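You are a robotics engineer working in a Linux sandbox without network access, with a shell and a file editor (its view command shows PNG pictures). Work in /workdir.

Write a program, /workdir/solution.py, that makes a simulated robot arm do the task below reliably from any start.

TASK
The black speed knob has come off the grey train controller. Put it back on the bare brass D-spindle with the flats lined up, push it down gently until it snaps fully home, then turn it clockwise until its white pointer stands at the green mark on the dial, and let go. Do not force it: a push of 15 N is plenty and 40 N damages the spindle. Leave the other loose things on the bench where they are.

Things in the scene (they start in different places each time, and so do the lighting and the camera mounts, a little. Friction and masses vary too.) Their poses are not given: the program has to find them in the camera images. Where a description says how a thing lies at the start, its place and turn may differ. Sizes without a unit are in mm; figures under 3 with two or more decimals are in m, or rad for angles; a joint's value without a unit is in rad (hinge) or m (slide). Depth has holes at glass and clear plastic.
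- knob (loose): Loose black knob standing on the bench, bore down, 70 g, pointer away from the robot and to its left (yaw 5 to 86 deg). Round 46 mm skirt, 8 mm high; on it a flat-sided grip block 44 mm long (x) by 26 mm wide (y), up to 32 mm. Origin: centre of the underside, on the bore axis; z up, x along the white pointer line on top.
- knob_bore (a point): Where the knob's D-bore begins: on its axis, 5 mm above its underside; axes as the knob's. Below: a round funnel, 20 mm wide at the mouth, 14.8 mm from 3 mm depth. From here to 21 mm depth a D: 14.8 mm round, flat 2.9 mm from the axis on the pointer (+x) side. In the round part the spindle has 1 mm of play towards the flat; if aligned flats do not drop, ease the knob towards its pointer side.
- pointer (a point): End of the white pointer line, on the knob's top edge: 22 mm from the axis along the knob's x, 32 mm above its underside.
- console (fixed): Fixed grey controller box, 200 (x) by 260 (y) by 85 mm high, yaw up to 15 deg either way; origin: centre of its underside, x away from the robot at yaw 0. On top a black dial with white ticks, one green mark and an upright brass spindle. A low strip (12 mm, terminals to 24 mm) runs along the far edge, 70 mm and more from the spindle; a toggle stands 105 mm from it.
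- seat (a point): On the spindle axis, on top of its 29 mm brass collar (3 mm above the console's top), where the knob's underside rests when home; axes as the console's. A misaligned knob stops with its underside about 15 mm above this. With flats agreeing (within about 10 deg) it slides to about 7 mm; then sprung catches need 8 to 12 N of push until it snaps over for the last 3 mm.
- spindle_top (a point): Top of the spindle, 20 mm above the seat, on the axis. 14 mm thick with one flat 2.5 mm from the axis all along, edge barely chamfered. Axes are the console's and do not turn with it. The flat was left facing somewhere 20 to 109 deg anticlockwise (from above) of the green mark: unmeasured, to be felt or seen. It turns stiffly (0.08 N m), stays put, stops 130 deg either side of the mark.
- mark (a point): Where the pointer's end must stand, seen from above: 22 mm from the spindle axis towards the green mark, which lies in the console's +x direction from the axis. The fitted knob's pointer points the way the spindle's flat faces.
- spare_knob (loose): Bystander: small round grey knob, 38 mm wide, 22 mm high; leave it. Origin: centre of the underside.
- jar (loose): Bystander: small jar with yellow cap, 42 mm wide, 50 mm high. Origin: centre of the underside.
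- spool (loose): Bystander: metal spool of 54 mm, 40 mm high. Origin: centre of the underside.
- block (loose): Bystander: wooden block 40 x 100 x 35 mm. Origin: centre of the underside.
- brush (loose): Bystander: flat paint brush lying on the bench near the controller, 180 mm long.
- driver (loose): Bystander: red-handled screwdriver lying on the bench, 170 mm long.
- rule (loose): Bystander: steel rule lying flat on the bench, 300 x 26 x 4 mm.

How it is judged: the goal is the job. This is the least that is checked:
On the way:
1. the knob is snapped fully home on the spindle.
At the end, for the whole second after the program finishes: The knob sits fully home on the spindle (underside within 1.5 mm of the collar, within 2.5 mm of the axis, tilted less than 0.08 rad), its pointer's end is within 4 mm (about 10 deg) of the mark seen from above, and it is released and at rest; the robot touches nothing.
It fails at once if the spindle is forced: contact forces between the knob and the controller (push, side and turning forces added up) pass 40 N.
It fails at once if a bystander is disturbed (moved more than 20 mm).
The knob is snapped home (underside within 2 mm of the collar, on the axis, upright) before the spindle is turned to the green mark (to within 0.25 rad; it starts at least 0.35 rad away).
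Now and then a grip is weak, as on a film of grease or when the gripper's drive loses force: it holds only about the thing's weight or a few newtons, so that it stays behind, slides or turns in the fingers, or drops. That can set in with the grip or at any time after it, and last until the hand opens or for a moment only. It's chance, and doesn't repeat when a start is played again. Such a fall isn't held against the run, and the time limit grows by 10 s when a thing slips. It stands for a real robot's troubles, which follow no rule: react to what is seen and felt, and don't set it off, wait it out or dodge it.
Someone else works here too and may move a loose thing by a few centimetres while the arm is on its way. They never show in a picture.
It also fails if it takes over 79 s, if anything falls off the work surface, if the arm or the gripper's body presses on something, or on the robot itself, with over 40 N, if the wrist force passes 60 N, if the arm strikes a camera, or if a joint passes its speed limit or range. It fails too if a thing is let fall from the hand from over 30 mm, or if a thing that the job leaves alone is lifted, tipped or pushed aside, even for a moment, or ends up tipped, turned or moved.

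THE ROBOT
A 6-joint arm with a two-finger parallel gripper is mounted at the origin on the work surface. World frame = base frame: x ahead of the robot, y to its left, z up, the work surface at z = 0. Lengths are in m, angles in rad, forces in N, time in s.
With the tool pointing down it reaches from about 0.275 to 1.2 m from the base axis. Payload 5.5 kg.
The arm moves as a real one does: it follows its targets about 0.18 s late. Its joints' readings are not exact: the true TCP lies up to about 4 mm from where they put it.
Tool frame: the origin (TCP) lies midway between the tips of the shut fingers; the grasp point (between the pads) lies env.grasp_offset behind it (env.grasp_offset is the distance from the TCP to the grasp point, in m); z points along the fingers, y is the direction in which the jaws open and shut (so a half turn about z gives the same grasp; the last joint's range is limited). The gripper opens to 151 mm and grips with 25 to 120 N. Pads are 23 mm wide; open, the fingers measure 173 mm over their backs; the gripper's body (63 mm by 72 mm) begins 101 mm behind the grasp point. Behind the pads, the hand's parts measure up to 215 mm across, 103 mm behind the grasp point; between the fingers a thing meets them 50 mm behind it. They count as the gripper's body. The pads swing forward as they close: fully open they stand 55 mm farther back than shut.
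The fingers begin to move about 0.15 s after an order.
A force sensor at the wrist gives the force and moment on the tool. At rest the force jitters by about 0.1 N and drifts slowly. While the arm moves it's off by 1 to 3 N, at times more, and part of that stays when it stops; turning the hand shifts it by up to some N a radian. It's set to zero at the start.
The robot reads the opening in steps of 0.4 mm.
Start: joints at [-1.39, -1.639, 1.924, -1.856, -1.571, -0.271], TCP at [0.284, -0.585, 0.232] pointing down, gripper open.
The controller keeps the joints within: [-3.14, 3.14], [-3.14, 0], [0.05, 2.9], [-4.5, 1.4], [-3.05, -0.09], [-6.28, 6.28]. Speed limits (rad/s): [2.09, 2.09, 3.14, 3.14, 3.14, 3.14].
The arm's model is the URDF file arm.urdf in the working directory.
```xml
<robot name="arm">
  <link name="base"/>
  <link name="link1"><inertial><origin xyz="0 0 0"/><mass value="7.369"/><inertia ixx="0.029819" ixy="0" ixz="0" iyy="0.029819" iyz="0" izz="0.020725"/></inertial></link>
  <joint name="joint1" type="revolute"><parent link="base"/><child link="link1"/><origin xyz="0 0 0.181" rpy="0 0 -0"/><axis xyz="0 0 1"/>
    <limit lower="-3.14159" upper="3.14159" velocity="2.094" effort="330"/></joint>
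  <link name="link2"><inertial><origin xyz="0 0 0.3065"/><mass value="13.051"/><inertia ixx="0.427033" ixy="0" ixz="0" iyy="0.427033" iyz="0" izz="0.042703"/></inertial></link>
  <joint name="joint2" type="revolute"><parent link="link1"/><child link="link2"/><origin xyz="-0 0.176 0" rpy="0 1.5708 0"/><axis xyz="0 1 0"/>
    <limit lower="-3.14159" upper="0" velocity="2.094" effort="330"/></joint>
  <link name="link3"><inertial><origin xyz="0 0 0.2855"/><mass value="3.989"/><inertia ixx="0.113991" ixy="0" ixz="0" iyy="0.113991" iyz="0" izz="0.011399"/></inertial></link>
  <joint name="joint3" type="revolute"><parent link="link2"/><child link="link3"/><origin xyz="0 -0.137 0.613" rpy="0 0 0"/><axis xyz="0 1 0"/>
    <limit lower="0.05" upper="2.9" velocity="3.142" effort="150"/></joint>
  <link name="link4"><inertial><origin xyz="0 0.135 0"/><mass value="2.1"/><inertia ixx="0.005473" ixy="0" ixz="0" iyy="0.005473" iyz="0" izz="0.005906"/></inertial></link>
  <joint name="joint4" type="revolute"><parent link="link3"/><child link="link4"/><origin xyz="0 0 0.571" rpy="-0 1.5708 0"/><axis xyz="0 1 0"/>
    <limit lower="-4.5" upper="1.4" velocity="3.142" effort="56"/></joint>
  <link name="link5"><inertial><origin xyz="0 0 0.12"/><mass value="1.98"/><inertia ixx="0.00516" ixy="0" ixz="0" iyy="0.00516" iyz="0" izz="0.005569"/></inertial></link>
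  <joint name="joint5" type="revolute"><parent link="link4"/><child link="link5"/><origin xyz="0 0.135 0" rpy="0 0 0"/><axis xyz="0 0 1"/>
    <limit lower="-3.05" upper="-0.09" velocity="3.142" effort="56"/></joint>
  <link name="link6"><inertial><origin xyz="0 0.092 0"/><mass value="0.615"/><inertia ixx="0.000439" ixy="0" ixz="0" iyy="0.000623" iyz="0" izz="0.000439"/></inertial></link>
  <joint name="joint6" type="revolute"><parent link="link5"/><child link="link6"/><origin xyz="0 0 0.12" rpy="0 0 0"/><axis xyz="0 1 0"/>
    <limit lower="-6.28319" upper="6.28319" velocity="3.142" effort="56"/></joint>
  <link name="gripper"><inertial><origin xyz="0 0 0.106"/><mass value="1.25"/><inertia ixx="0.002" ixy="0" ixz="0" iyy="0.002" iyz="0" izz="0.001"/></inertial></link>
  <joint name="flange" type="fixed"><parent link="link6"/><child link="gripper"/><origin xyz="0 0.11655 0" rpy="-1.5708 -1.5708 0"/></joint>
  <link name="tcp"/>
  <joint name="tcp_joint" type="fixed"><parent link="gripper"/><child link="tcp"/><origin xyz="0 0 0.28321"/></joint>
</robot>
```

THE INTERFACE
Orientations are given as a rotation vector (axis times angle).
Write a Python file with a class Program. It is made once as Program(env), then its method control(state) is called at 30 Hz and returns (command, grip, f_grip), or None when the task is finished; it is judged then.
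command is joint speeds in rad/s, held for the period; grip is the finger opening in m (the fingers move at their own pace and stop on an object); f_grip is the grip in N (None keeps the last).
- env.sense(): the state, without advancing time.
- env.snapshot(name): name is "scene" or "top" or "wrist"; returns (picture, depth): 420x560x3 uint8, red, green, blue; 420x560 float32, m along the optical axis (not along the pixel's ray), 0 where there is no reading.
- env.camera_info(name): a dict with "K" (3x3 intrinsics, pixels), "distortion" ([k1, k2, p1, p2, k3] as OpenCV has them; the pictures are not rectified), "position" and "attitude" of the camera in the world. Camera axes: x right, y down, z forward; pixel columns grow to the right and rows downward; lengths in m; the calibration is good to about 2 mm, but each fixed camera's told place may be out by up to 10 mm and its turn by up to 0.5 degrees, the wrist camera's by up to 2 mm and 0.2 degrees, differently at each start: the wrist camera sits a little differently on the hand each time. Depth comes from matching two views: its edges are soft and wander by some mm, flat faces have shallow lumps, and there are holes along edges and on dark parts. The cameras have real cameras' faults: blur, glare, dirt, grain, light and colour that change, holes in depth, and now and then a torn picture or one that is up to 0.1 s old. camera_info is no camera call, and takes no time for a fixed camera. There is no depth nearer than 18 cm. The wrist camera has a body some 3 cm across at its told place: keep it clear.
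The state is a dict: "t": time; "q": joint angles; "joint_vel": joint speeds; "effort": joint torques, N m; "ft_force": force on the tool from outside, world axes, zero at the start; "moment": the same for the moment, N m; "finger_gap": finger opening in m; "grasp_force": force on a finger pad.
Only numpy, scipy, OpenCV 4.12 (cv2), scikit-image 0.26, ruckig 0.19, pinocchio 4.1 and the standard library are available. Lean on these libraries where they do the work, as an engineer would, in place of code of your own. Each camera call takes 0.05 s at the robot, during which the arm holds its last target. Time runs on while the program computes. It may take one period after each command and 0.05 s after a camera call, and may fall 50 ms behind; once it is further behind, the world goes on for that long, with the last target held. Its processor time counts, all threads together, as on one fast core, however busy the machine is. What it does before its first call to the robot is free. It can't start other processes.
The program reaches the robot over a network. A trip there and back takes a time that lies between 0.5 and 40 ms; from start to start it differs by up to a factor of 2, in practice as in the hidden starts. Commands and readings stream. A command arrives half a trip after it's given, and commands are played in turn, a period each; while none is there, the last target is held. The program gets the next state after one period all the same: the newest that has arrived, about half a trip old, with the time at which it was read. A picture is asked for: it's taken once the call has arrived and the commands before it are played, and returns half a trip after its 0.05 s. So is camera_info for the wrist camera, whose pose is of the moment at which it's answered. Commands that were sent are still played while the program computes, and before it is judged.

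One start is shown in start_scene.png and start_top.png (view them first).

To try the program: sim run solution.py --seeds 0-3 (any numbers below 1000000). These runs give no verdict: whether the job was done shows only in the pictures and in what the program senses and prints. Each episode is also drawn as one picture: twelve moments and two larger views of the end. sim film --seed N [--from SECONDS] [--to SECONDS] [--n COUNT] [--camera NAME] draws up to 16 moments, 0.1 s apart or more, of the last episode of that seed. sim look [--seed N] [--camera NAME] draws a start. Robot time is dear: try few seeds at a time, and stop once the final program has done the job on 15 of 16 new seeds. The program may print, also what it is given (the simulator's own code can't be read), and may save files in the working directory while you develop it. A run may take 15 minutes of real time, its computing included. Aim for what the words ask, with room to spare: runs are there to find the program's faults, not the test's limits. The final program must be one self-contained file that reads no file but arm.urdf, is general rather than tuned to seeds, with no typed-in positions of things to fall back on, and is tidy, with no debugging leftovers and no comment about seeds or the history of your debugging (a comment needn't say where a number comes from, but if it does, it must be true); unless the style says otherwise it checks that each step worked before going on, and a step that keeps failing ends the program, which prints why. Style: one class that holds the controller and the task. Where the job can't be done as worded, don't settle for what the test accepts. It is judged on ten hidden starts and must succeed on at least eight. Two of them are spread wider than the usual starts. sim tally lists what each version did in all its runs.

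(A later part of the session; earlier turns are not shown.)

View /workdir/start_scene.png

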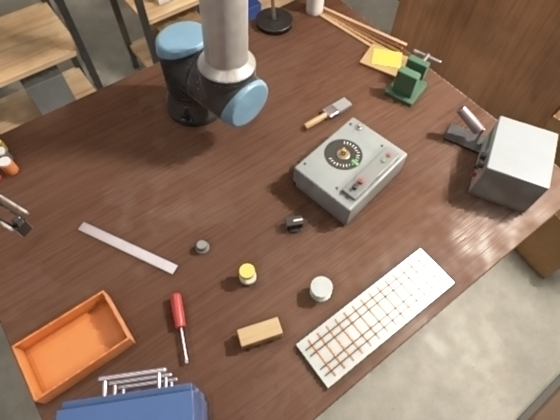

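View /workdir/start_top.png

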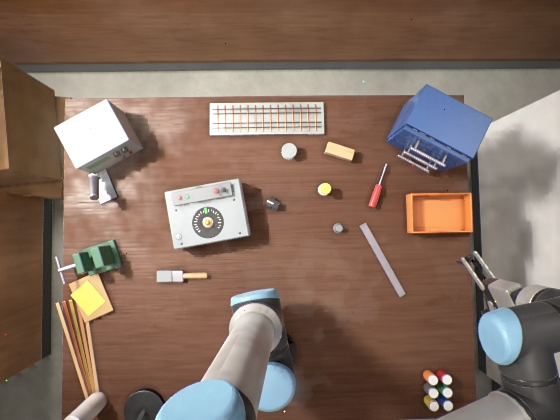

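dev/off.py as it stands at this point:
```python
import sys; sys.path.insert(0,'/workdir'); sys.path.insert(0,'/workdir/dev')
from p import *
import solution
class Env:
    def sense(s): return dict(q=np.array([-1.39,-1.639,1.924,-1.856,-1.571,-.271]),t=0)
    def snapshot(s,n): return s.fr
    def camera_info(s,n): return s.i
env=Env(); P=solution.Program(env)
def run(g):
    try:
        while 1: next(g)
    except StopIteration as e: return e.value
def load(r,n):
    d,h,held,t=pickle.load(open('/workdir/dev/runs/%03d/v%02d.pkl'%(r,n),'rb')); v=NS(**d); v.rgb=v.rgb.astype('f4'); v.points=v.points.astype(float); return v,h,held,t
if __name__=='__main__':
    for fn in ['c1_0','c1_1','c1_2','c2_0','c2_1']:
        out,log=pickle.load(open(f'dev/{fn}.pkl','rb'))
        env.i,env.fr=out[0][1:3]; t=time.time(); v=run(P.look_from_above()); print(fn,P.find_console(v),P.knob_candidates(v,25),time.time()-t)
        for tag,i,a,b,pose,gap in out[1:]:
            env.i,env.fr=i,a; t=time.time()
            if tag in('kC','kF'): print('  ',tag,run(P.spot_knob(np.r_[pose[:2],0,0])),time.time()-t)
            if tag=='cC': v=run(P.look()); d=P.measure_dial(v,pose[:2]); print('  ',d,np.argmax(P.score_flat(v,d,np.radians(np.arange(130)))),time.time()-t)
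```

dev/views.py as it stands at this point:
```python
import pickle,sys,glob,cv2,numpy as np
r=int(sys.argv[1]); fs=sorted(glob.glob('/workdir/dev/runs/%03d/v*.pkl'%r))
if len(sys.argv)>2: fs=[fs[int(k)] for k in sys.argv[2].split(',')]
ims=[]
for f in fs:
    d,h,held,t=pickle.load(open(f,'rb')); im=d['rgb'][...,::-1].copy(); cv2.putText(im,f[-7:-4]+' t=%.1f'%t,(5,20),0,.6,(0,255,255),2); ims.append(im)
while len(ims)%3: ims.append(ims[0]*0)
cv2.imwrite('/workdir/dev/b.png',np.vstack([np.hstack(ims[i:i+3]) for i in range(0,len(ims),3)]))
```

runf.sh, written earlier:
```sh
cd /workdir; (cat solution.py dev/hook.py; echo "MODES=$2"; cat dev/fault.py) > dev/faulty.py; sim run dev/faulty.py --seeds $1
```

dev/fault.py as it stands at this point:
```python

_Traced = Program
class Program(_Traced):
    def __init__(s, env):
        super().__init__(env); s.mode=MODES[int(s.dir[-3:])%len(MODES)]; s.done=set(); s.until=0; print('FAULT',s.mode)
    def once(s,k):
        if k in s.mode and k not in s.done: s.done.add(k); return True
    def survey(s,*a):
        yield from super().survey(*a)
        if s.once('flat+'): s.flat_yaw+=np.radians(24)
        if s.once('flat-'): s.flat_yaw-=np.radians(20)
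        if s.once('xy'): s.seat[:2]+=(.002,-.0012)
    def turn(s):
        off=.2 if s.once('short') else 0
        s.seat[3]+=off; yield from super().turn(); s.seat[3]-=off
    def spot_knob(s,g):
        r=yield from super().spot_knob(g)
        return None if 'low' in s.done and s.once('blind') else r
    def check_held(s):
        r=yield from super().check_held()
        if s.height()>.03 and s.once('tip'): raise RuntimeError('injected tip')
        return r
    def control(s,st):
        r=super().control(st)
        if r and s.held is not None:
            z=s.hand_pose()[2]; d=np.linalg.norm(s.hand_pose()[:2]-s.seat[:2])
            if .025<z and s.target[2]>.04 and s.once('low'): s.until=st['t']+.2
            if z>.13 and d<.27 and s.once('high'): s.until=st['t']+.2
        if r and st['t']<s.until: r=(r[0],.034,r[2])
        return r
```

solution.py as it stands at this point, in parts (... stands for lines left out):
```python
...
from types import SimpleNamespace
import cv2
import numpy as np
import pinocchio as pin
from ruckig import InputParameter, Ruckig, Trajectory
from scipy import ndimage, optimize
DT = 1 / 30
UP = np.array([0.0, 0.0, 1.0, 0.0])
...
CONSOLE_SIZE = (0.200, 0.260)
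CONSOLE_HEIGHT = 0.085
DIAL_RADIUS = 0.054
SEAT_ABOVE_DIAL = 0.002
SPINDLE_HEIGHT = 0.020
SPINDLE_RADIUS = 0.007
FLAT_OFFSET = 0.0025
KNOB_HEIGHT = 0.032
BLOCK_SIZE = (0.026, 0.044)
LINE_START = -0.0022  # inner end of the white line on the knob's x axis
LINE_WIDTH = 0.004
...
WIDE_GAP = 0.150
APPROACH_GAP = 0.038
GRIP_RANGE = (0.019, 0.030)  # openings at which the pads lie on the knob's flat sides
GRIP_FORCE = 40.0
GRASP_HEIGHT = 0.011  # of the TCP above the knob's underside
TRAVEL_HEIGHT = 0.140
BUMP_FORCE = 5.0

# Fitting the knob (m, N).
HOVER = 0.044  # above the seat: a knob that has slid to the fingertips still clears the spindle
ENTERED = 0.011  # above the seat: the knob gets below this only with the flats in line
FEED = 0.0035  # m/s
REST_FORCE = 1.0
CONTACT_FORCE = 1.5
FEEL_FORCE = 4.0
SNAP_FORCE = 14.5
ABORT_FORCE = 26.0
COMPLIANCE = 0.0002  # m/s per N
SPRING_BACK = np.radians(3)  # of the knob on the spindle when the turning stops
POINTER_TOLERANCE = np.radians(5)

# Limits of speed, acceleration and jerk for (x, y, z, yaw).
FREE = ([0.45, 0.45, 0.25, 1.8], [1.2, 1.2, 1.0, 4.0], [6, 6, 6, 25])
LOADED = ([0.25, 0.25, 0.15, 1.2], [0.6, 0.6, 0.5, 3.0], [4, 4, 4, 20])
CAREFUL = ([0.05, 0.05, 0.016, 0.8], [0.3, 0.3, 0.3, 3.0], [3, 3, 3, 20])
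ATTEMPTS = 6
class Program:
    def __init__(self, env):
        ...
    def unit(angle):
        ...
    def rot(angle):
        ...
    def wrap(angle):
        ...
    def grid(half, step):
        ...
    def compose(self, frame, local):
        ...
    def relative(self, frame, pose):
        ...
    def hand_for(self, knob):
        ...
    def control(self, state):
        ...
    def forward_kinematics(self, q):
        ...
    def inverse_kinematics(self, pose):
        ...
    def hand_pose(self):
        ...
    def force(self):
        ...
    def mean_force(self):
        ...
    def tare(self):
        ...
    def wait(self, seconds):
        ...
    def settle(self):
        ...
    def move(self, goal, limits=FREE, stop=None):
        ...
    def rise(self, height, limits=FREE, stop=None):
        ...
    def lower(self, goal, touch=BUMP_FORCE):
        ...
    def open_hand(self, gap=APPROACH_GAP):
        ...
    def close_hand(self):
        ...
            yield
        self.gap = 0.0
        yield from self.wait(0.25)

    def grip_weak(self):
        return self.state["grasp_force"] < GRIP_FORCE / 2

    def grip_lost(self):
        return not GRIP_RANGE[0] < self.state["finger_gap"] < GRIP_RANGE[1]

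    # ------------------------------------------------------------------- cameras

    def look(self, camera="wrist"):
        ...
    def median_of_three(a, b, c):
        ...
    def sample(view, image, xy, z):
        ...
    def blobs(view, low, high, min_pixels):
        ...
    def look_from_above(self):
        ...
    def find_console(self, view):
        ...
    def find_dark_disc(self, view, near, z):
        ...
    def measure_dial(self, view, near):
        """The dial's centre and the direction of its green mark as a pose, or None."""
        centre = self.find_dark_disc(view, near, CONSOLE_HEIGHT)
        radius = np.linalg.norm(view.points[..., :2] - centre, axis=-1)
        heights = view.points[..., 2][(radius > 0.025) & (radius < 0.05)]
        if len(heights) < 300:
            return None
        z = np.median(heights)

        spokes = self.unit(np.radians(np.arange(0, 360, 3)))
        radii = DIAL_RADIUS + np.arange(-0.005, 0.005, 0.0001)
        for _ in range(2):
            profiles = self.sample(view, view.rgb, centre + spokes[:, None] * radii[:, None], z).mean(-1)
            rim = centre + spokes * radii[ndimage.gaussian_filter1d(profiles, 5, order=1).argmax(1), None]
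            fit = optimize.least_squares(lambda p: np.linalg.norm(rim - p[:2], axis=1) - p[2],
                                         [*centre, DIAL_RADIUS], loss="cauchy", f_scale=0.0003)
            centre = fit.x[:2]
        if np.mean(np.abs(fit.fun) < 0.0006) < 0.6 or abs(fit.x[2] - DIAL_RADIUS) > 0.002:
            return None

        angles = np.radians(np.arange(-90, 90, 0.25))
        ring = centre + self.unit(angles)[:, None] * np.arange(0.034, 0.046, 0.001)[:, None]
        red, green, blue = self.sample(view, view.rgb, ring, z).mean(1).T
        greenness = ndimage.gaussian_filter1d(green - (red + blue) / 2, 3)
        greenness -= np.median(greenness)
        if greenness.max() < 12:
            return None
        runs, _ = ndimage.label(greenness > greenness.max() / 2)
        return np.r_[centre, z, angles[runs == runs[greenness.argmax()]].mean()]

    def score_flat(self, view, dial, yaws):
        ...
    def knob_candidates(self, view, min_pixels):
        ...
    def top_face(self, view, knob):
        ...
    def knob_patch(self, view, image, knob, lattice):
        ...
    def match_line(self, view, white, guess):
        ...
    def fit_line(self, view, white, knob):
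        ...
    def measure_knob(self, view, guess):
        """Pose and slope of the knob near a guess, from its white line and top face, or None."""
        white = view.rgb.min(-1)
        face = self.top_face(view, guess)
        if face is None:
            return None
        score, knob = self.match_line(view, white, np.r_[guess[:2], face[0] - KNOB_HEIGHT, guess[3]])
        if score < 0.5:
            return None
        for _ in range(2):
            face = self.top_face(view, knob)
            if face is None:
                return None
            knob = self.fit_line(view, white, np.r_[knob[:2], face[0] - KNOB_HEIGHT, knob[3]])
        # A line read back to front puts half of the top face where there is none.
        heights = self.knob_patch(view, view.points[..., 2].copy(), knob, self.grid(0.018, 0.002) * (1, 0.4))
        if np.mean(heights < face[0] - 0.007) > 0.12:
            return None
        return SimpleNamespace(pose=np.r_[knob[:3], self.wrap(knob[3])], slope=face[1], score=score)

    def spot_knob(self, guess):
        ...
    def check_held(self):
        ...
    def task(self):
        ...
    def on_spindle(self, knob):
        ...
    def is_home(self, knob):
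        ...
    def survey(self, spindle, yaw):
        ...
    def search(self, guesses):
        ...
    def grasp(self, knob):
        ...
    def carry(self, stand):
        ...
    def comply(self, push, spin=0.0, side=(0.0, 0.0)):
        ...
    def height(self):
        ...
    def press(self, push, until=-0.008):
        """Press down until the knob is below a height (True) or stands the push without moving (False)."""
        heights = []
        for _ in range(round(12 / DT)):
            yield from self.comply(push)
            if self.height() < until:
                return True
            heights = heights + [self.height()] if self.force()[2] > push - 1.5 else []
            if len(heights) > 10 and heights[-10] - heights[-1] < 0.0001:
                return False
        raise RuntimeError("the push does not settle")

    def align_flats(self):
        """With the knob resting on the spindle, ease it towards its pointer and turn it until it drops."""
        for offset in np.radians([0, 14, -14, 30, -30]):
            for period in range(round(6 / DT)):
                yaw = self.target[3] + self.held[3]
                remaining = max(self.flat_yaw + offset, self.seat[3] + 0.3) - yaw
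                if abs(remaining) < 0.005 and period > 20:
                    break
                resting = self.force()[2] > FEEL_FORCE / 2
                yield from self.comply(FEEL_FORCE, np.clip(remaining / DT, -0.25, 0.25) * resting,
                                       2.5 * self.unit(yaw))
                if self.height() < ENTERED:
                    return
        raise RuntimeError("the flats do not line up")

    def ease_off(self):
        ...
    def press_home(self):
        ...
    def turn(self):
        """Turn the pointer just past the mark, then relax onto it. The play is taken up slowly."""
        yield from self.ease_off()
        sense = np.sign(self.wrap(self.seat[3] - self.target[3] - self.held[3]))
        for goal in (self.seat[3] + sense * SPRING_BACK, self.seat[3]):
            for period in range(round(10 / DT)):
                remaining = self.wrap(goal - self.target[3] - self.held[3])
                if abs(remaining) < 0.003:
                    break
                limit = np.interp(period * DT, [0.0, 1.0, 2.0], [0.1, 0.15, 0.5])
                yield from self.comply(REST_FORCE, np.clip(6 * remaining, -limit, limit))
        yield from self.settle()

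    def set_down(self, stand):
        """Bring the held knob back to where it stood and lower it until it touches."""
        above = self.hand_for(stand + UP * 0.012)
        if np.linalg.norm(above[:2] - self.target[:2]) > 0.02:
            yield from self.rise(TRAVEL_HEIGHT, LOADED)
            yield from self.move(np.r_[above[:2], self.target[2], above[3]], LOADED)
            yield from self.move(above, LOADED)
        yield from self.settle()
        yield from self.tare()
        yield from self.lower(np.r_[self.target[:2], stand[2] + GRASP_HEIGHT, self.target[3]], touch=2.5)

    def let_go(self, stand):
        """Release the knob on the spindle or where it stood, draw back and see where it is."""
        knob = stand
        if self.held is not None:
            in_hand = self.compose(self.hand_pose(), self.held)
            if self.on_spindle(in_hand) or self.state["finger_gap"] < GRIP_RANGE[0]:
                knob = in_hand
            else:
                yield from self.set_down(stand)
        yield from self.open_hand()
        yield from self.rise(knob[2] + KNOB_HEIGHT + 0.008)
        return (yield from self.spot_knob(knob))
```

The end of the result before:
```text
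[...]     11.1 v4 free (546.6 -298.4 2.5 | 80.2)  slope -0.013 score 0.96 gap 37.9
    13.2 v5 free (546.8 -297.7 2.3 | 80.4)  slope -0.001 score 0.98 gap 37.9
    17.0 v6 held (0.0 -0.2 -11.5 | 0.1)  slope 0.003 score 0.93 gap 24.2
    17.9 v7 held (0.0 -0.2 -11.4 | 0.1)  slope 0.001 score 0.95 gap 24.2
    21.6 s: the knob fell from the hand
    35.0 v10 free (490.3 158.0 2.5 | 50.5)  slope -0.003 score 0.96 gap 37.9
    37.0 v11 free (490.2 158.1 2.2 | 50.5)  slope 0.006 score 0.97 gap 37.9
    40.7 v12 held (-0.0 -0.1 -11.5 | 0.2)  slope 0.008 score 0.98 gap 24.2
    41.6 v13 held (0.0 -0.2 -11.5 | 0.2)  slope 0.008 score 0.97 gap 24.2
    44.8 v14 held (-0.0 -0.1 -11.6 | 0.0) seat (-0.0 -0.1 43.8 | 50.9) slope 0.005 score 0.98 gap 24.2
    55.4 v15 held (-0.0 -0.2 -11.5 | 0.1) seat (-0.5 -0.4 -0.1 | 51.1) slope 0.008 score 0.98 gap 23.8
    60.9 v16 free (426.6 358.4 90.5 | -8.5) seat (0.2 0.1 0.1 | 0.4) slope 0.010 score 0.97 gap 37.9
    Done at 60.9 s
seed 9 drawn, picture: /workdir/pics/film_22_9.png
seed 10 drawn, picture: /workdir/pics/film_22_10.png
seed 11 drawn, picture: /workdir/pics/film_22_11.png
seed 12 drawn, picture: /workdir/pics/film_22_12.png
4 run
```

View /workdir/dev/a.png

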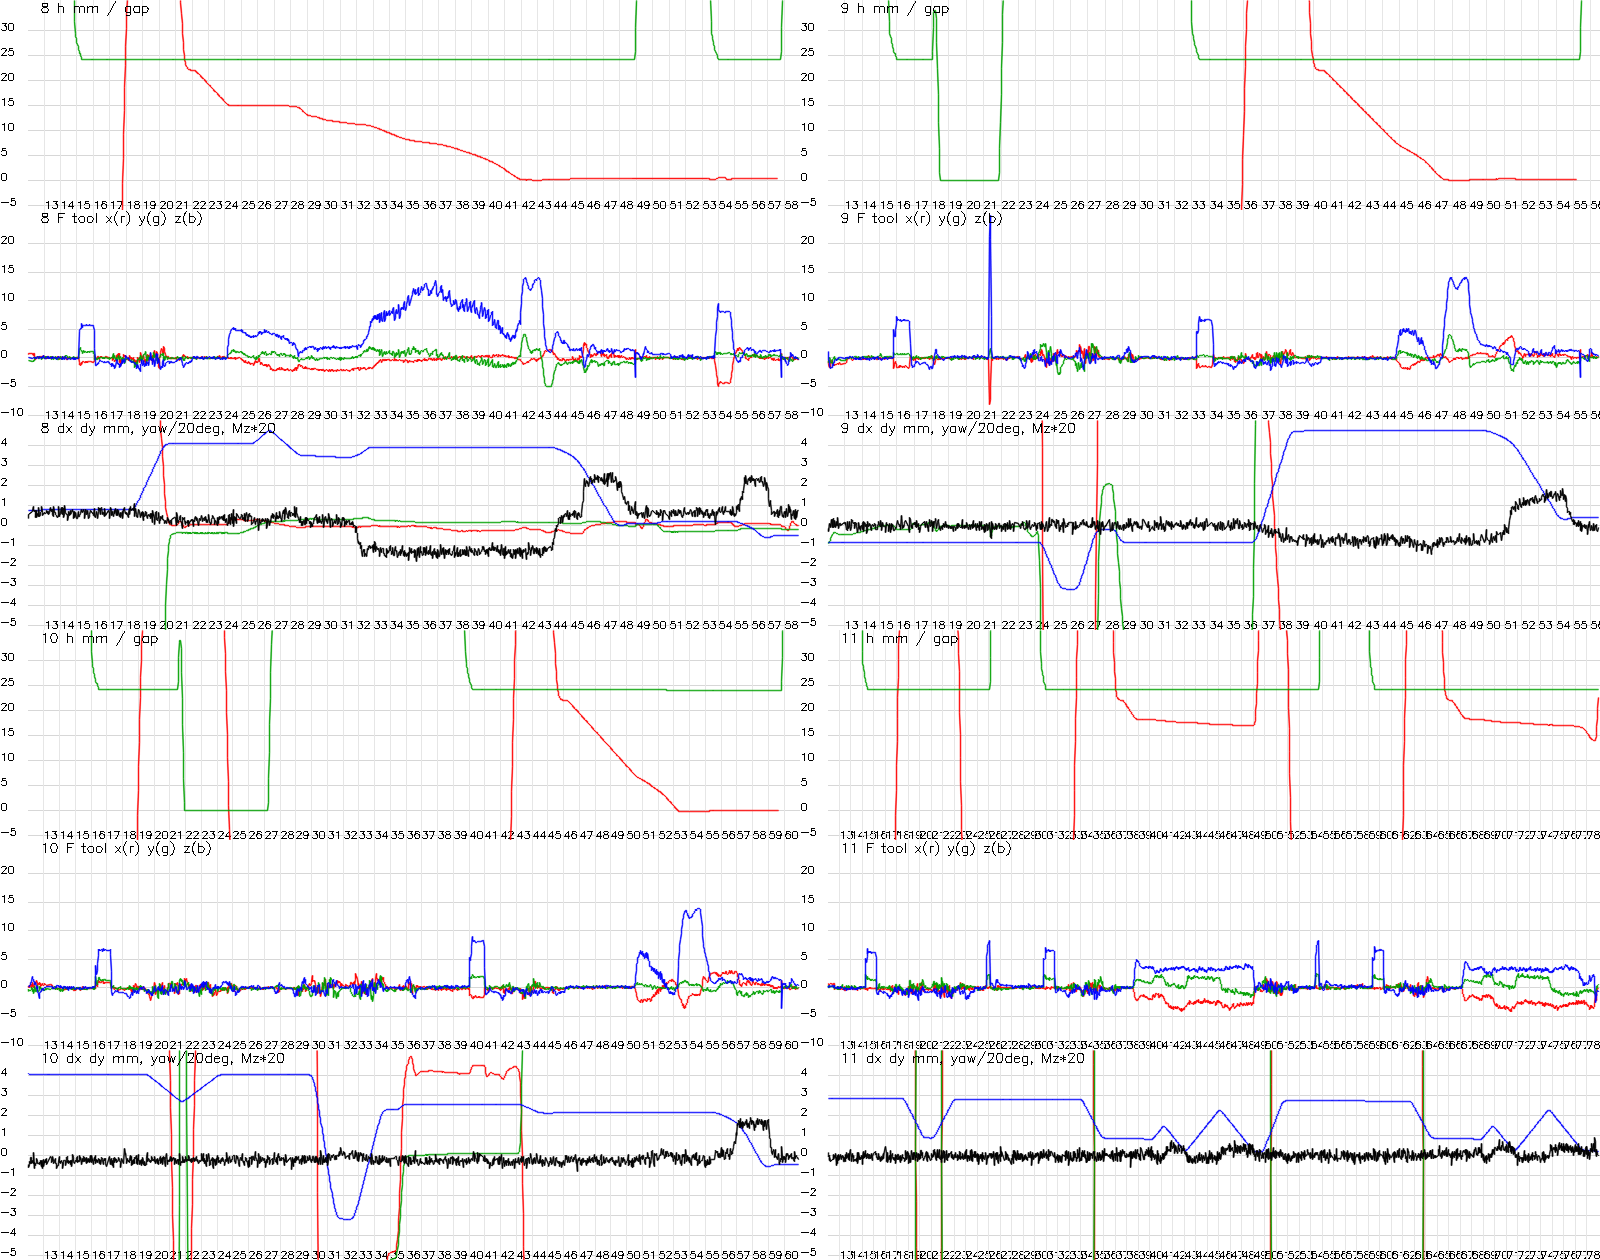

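```bash
cd /workdir; python - <<'E'
s=open('solution.py').read()
def rep(a,b):
    global s
    assert a in s,a
    s=s.replace(a,b)
rep('''ENTERED = 0.011''','''LEDGE = 0.015  # above the seat: where a misaligned knob stops
ENTERED = 0.011''')
rep('''FEEL_FORCE = 4.0
''','''FEEL_FORCE = 4.0
FUNNEL_FORCE = 9.0
''')
rep('''        for offset in np.radians([0, 14, -14, 30, -30]):
''','''        dropped = min(self.height(), LEDGE) - 0.0008
        for offset in np.radians([0, 14, -14, 30, -30]):
''')
rep('''                if self.height() < ENTERED:
                    return
''','''                if self.height() < dropped:
                    return
''')
rep('''        for _ in range(2):
            if not (yield from self.press(FEEL''','''        for _ in range(2):
            yield from self.press(FUNNEL_FORCE, until=LEDGE + 0.0015)
            if not (yield from self.press(FEEL''')
rep('''        heights = []
        for _ in range(round(12 / DT)):
            yield from self.comply(push)
            if self.height() < until:
                return True
''','''        heights = []
        for _ in range(round(12 / DT)):
            if self.height() < until:
                return True
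            yield from self.comply(push)
''')
rep("if len(heights) > 10 and heights[-10] - heights[-1] < 0.0001:","if len(heights) > 10 and abs(heights[-10] - heights[-1]) < 0.0001:")
a=s.index("    def set_down")
s=s[:a]+'''    def set_down(self, stand):
        """Bring the held knob back to where it stood and lower it until it touches, unless it falls."""
        above = self.hand_for(stand + UP * 0.022)
        if np.linalg.norm(above[:2] - self.target[:2]) > 0.02:
            yield from self.rise(TRAVEL_HEIGHT + 0.005, LOADED, self.hand_empty)
            yield from self.move(np.r_[above[:2], self.target[2], above[3]], LOADED, self.hand_empty)
        if self.target[2] > above[2]:
            yield from self.move(above, LOADED, self.hand_empty)
        yield from self.settle()
        if not self.hand_empty() and self.target[2] > stand[2] + GRASP_HEIGHT + 0.002:
            yield from self.tare()
            yield from self.lower(np.r_[self.target[:2], stand[2] + GRASP_HEIGHT, self.target[3]], touch=2.5)

    def let_go(self, stand):
        """Release the knob on the spindle or where it stood, draw back and see where it is."""
        knob = stand
        yield from self.settle()
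        if self.held is not None:
            in_hand = self.compose(self.hand_pose(), self.held)
            if self.on_spindle(in_hand) or self.hand_empty():
                knob = in_hand
            else:
                yield from self.set_down(stand)
        yield from self.open_hand()
        yield from self.rise(knob[2] + KNOB_HEIGHT + 0.008)
        return (yield from self.spot_knob(knob))
'''
rep('''    def grip_lost(self):''','''    def hand_empty(self):
        return self.state["finger_gap"] < GRIP_RANGE[0]

    def grip_lost(self):''')
rep('''np.clip(6 * remaining, -limit, limit))
        yield from self.settle()
''','''np.clip(6 * remaining, -limit, limit))
''')
open('solution.py','w').write(s)
E
sed -i "s/if z>.13 and d<.27/if z>.13 and d<.09/" dev/fault.py
bash dev/runf.sh 13-16 "[('flat-',),('low',),('high',),('xy',)]"; python dev/pl.py 12:12:80 13:12:80 14:12:80 15:12:80
```

View /workdir/dev/a.png

```text
seed 13: ran (39.12 s, 0.24 s of it while the program computed)
  peaks (forces smoothed over 0.04 s; joint_speed as a share of its limit): {'wrist_N': 13.44, 'joint_speed': 0.5}; upsets: ['knob was moved 32 mm at 1.3 s']
  printed:
    dev/runs/015
    FAULT ('xy',)
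    7.7 seat (548.3 138.1 89.8 | -6.5) flat 20 cam [ 0.1 -0.9] swing [-0.6 -0.9]
    10.0 v4 free (484.5 -247.4 1.9 | 79.6)  slope 0.003 score 0.94 gap 37.9
    12.1 v5 free (484.1 -247.0 1.5 | 79.8)  slope -0.003 score 0.97 gap 37.9
    15.8 v6 held (0.3 0.1 -11.4 | -0.0)  slope -0.001 score 0.97 gap 24.2
    16.8 v7 held (0.3 0.1 -11.4 | -0.0)  slope -0.003 score 0.97 gap 24.2
    20.7 v8 held (0.5 0.2 -11.3 | -0.1) seat (0.1 0.1 44.0 | 26.9) slope -0.008 score 0.86 gap 24.2
    33.0 v9 held (0.3 0.1 -11.3 | -0.0) seat (-3.1 0.8 -0.0 | 27.1) slope -0.005 score 0.85 gap 24.2
    37.6 v10 free (548.1 138.3 89.8 | -5.2) seat (-2.4 1.2 -0.1 | 1.3) slope 0.014 score 0.88 gap 37.9
    Done at 37.6 s
seed 14: ran (46.87 s, 0.21 s of it while the program computed)
  peaks (forces smoothed over 0.04 s; joint_speed as a share of its limit): {'wrist_N': 13.73, 'joint_speed': 0.51}
  printed:
    dev/runs/013
    FAULT ('low',)
    7.6 seat (513.2 102.2 89.1 | 10.8) flat 90 cam [-1.2  0.1] swing [ 0.1 -0.1]
    9.8 v4 free (571.9 -119.1 1.0 | 33.2)  slope 0.006 score 0.94 gap 37.9
    11.8 v5 free (571.9 -118.6 0.9 | 33.0)  slope 0.011 score 0.95 gap 37.9
    15.6 v6 held (0.0 -0.0 -11.4 | -0.0)  slope 0.006 score 0.88 gap 24.2
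    16.5 v7 held (-0.0 -0.1 -11.4 | -0.0)  slope 0.003 score 0.89 gap 24.2
    17.2 s: the knob fell from the hand
    19.1 v8 free (574.4 -121.8 1.1 | 32.8)  slope 0.001 score 0.95 gap 37.9
    20.4 v9 free (574.2 -122.0 0.9 | 33.8)  slope 0.011 score 0.95 gap 37.9
    24.1 v10 held (0.2 -0.0 -11.4 | -0.1)  slope 0.001 score 0.89 gap 24.2
    25.1 v11 held (0.2 -0.1 -11.4 | -0.0)  slope 0.004 score 0.89 gap 24.2
    28.4 v12 held (0.4 -0.2 -11.5 | 0.1) seat (0.2 0.1 43.8 | 79.1) slope 0.008 score 0.96 gap 24.2
    38.9 v13 held (0.4 -0.2 -11.5 | 0.0) seat (-0.5 0.0 -0.1 | 78.9) slope 0.004 score 0.96 gap 24.2
    45.4 v14 free (513.3 102.3 89.1 | 11.7) seat (0.1 0.2 0.0 | 0.9) slope 0.015 score 0.93 gap 37.9
    Done at 45.4 s
seed 15: ran (54.19 s, 0.14 s of it while the program computed)
  peaks (forces smoothed over 0.04 s; joint_speed as a share of its limit): {'wrist_N': 13.82, 'joint_speed': 0.52}
  printed:
    dev/runs/014
    FAULT ('high',)
    7.7 seat (520.5 168.1 90.8 | -12.8) flat 60 cam [-0.2  2.2] swing [-0.7  0.6]
    10.1 v4 free (560.2 -213.2 2.8 | 23.2)  slope 0.009 score 0.93 gap 37.9
    12.1 v5 free (560.7 -212.6 2.5 | 22.9)  slope 0.005 score 0.95 gap 37.9
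    15.8 v6 held (0.0 0.0 -11.5 | 0.1)  slope 0.004 score 0.87 gap 24.2
    16.7 v7 held (0.0 0.0 -11.5 | 0.2)  slope 0.001 score 0.86 gap 23.8
    19.9 s: the knob fell from the hand
    27.9 v10 free (534.7 114.7 87.7 | 40.1)  slope 0.005 score 0.94 gap 37.9
    29.3 v11 free (534.8 114.6 87.6 | 40.4)  slope 0.010 score 0.97 gap 37.9
    33.0 v12 held (-0.0 -0.0 -11.5 | -0.1)  slope 0.006 score 0.97 gap 24.2
    33.9 v13 held (-0.0 -0.0 -11.5 | -0.1)  slope 0.006 score 0.97 gap 23.8
    36.0 v14 held (0.2 -0.1 -11.5 | 0.0) seat (0.1 0.1 43.9 | 73.1) slope 0.007 score 0.96 gap 23.8
    46.4 v15 held (0.2 -0.1 -11.5 | -0.1) seat (-0.4 -0.2 -0.3 | 72.9) slope 0.005 score 0.96 gap 23.8
    52.7 v16 free (520.5 168.1 90.8 | -11.7) seat (-0.0 0.1 -0.0 | 1.0) slope 0.012 score 0.85 gap 37.9
    Done at 52.7 s
seed 16: ran (48.44 s, 0.29 s of it while the program computed)
  peaks (forces smoothed over 0.04 s; joint_speed as a share of its limit): {'wrist_N': 13.27, 'joint_speed': 0.48}; upsets: ['knob was moved 20 mm at 1.4 s']
  printed:
    dev/runs/012
    FAULT ('flat-',)
    7.8 seat (596.4 166.2 90.7 | -4.0) flat 72 cam [-1.2  0.4] swing [ 1.2 -0.5]
    10.4 v4 free (571.8 -359.8 2.9 | 28.1)  slope -0.001 score 0.56 gap 37.9
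    12.5 v5 free (572.3 -359.2 2.5 | 28.2)  slope 0.002 score 0.97 gap 37.9
    16.2 v6 held (-0.0 0.2 -11.1 | -0.0)  slope 0.002 score 0.94 gap 25.7
    16.2 s: the grip is weak
    17.8 v7 free (572.0 -359.1 2.6 | 28.0)  slope -0.001 score 0.97 gap 37.9
    18.4 v8 free (571.9 -359.4 2.5 | 28.7)  slope 0.003 score 0.96 gap 37.9
    22.0 v9 held (0.3 0.3 -11.5 | -0.2)  slope 0.001 score 0.92 gap 24.2
    23.0 v10 held (0.3 0.2 -11.4 | -0.1)  slope 0.000 score 0.93 gap 23.8
    27.5 v11 held (0.5 0.1 -11.5 | -0.2) seat (0.1 0.0 43.9 | 55.9) slope 0.002 score 0.96 gap 23.8
    31.6 v12 held (0.5 0.1 -11.5 | -0.2) seat (0.2 0.0 14.4 | 56.0) slope 0.007 score 0.98 gap 23.8
    31.6 ALIGN h=14.4
    33.4 aligned yaw 60.1
    41.0 v13 held (0.5 0.1 -11.5 | -0.2) seat (-0.2 0.6 -0.2 | 64.1) slope 0.005 score 0.98 gap 23.8
    46.9 v14 free (596.5 166.4 90.7 | -2.9) seat (0.1 0.2 -0.0 | 1.1) slope 0.011 score 0.94 gap 37.9
    Done at 46.9 s
seed 13 drawn, picture: /workdir/pics/film_26_13.png
seed 14 drawn, picture: /workdir/pics/film_26_14.png
seed 15 drawn, picture: /workdir/pics/film_26_15.png
seed 16 drawn, picture: /workdir/pics/film_26_16.png
4 run
```

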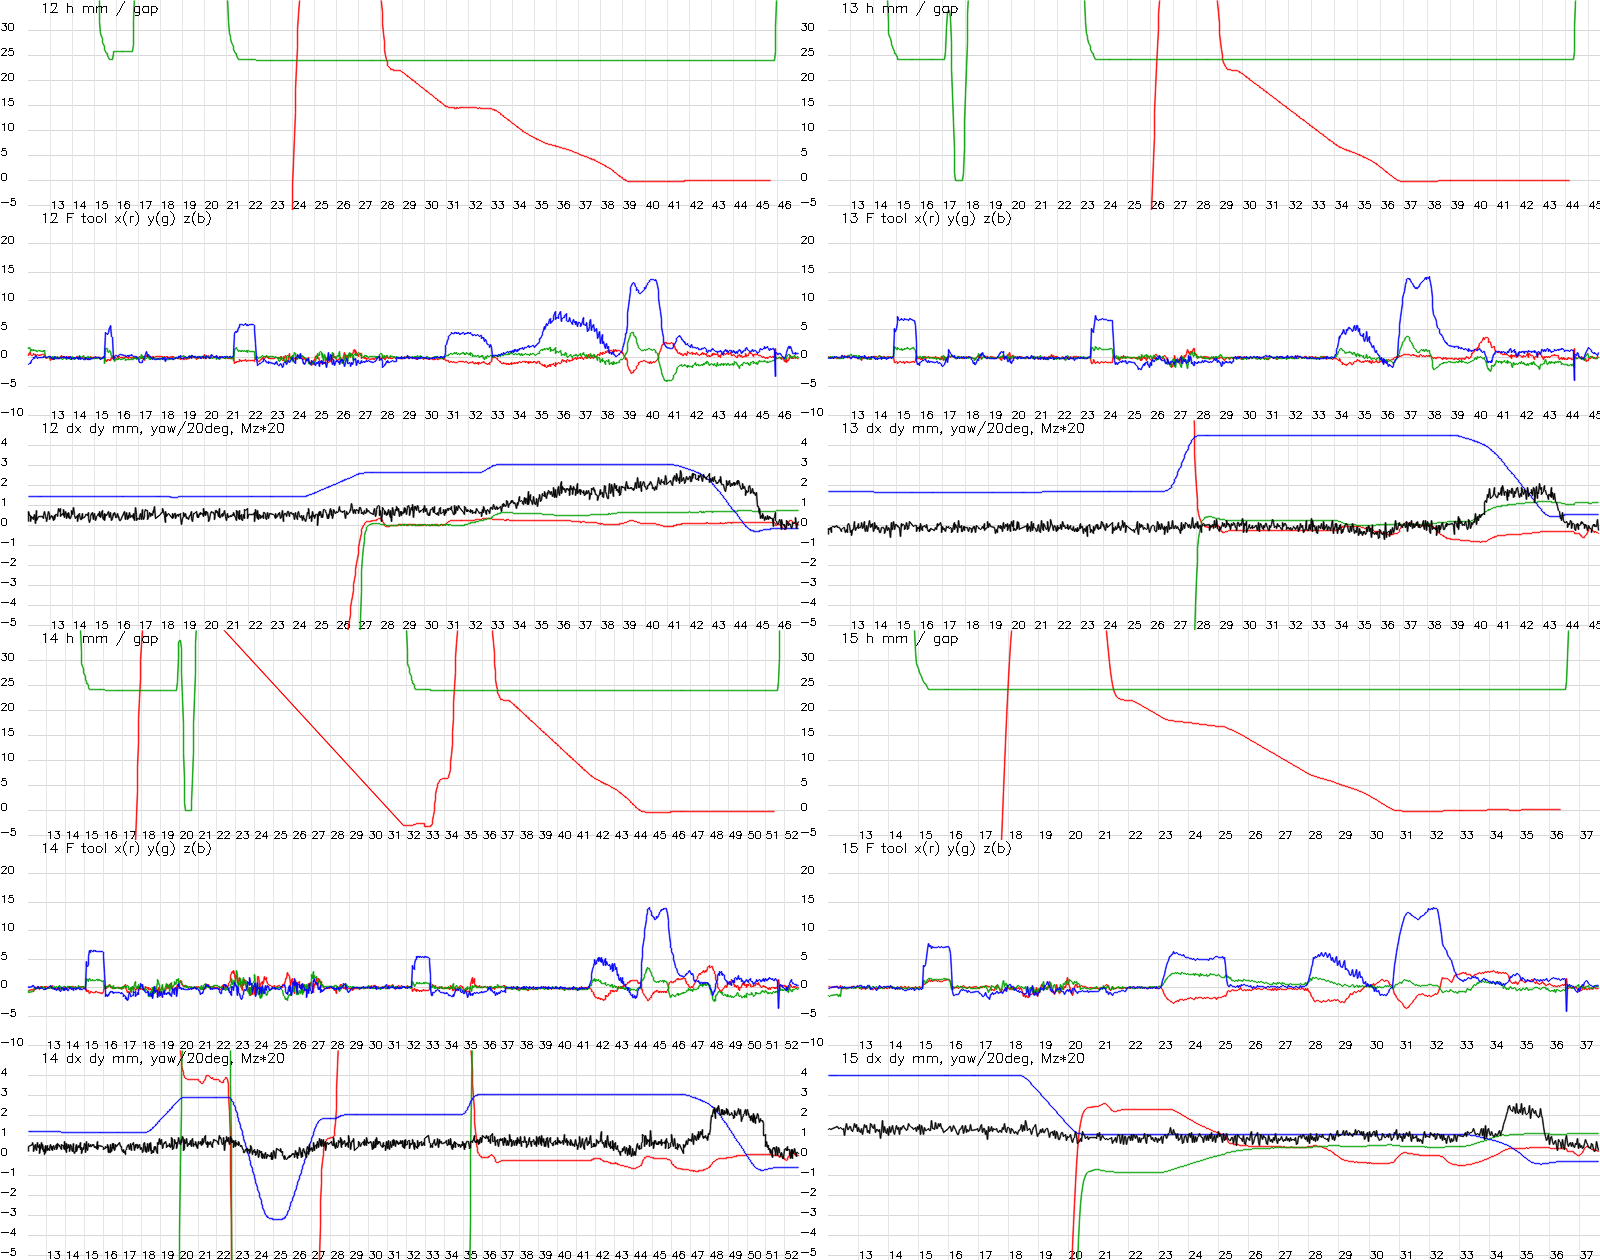

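```bash
cd /workdir; cat > dev/geo.py <<'E'
from off import *
import glob
for r,n in ((13,4),(15,4),(5,4)):
    v,h,held,t=load(r,n); Q=v.points.reshape(-1,3); Q=Q[np.isfinite(Q[:,0])]-h[:3]; Q[:,:2]=Q[:,:2]@P.rot(h[3]); Q=Q[(Q[:,2]>-.005)&(abs(Q[:,0])<.06)&(abs(Q[:,1])<.12)]
    for z in np.arange(0,.08,.008):
        m=(Q[:,2]>z)&(Q[:,2]<z+.008)
        if m.sum()>5: print(r,int(z*1e3),m.sum(),(np.percentile(Q[m,1],[1,99])*1e3).round(),(np.percentile(Q[m,0],[1,99])*1e3).round())
for r in range(16):
    v,h,held,t=load(r,4 if r!=2 else 4); v5,h5,_,_=load(r,5); Q=v.points.reshape(-1,3); Q=Q[np.isfinite(Q[:,0])]; Q=Q[(Q[:,2]>.015)&(Q[:,2]<.12)]
    d=np.linalg.norm(Q[:,:2]-h5[:2],axis=1); 
    print(r,'nearest low',np.sort(d[d>.034])[20].round(3),'nearest tall',np.sort(np.r_[d[(d>.034)&(Q[:,2]>.043)],[9]*21])[20].round(3))
E
python dev/geo.py; python dev/views.py 12 0,4,5,11,14,2
```

View /workdir/dev/b.png

```text
13 0 67 [-39.  28.] [-15.  13.]
13 8 215 [-29.  29.] [-11.  13.]
13 16 262 [-32.  28.] [-9. 13.]
13 24 266 [-32.  29.] [-9. 13.]
13 32 479 [-33.  28.] [-10.  13.]
13 40 733 [-34.  35.] [-11.  14.]
13 48 246 [-33.  41.] [-4. 14.]
13 56 129 [-32.  39.] [ 7. 14.]
15 0 72 [-30.  28.] [-14.  12.]
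15 8 204 [-31.  29.] [-10.  12.]
15 16 236 [-29.  29.] [-12.  13.]
15 24 261 [-33.  29.] [-12.  13.]
15 32 475 [-31.  29.] [-10.  13.]
15 40 788 [-34.  36.] [-10.  14.]
15 48 306 [-33.  41.] [-5. 14.]
15 56 110 [-32.  40.] [ 6. 14.]
5 0 99 [-29.  29.] [-11.  13.]
5 8 226 [-28.  28.] [-11.  13.]
5 16 234 [-28.  29.] [-10.  13.]
5 24 264 [-35.  29.] [-10.  13.]
5 32 521 [-34.  29.] [-11.  13.]
5 40 704 [-34.  36.] [-11.  14.]
5 48 229 [-33.  41.] [ 6. 14.]
5 56 71 [-31.  39.] [ 6. 14.]
0 nearest low 0.053 nearest tall 0.171
1 nearest low 0.054 nearest tall 0.097
2 nearest low 0.052 nearest tall 0.244
3 nearest low 0.056 nearest tall 0.082
4 nearest low 0.077 nearest tall 0.081
5 nearest low 0.062 nearest tall 9.0
6 nearest low 0.066 nearest tall 0.129
7 nearest low 0.062 nearest tall 0.074
8 nearest low 0.066 nearest tall 0.249
9 nearest low 0.055 nearest tall 0.091
10 nearest low 0.058 nearest tall 0.061
11 nearest low 0.074 nearest tall 0.214
12 nearest low 0.079 nearest tall 0.103
13 nearest low 0.056 nearest tall 0.097
14 nearest low 0.065 nearest tall 0.295
15 nearest low 0.035 nearest tall 0.035
```

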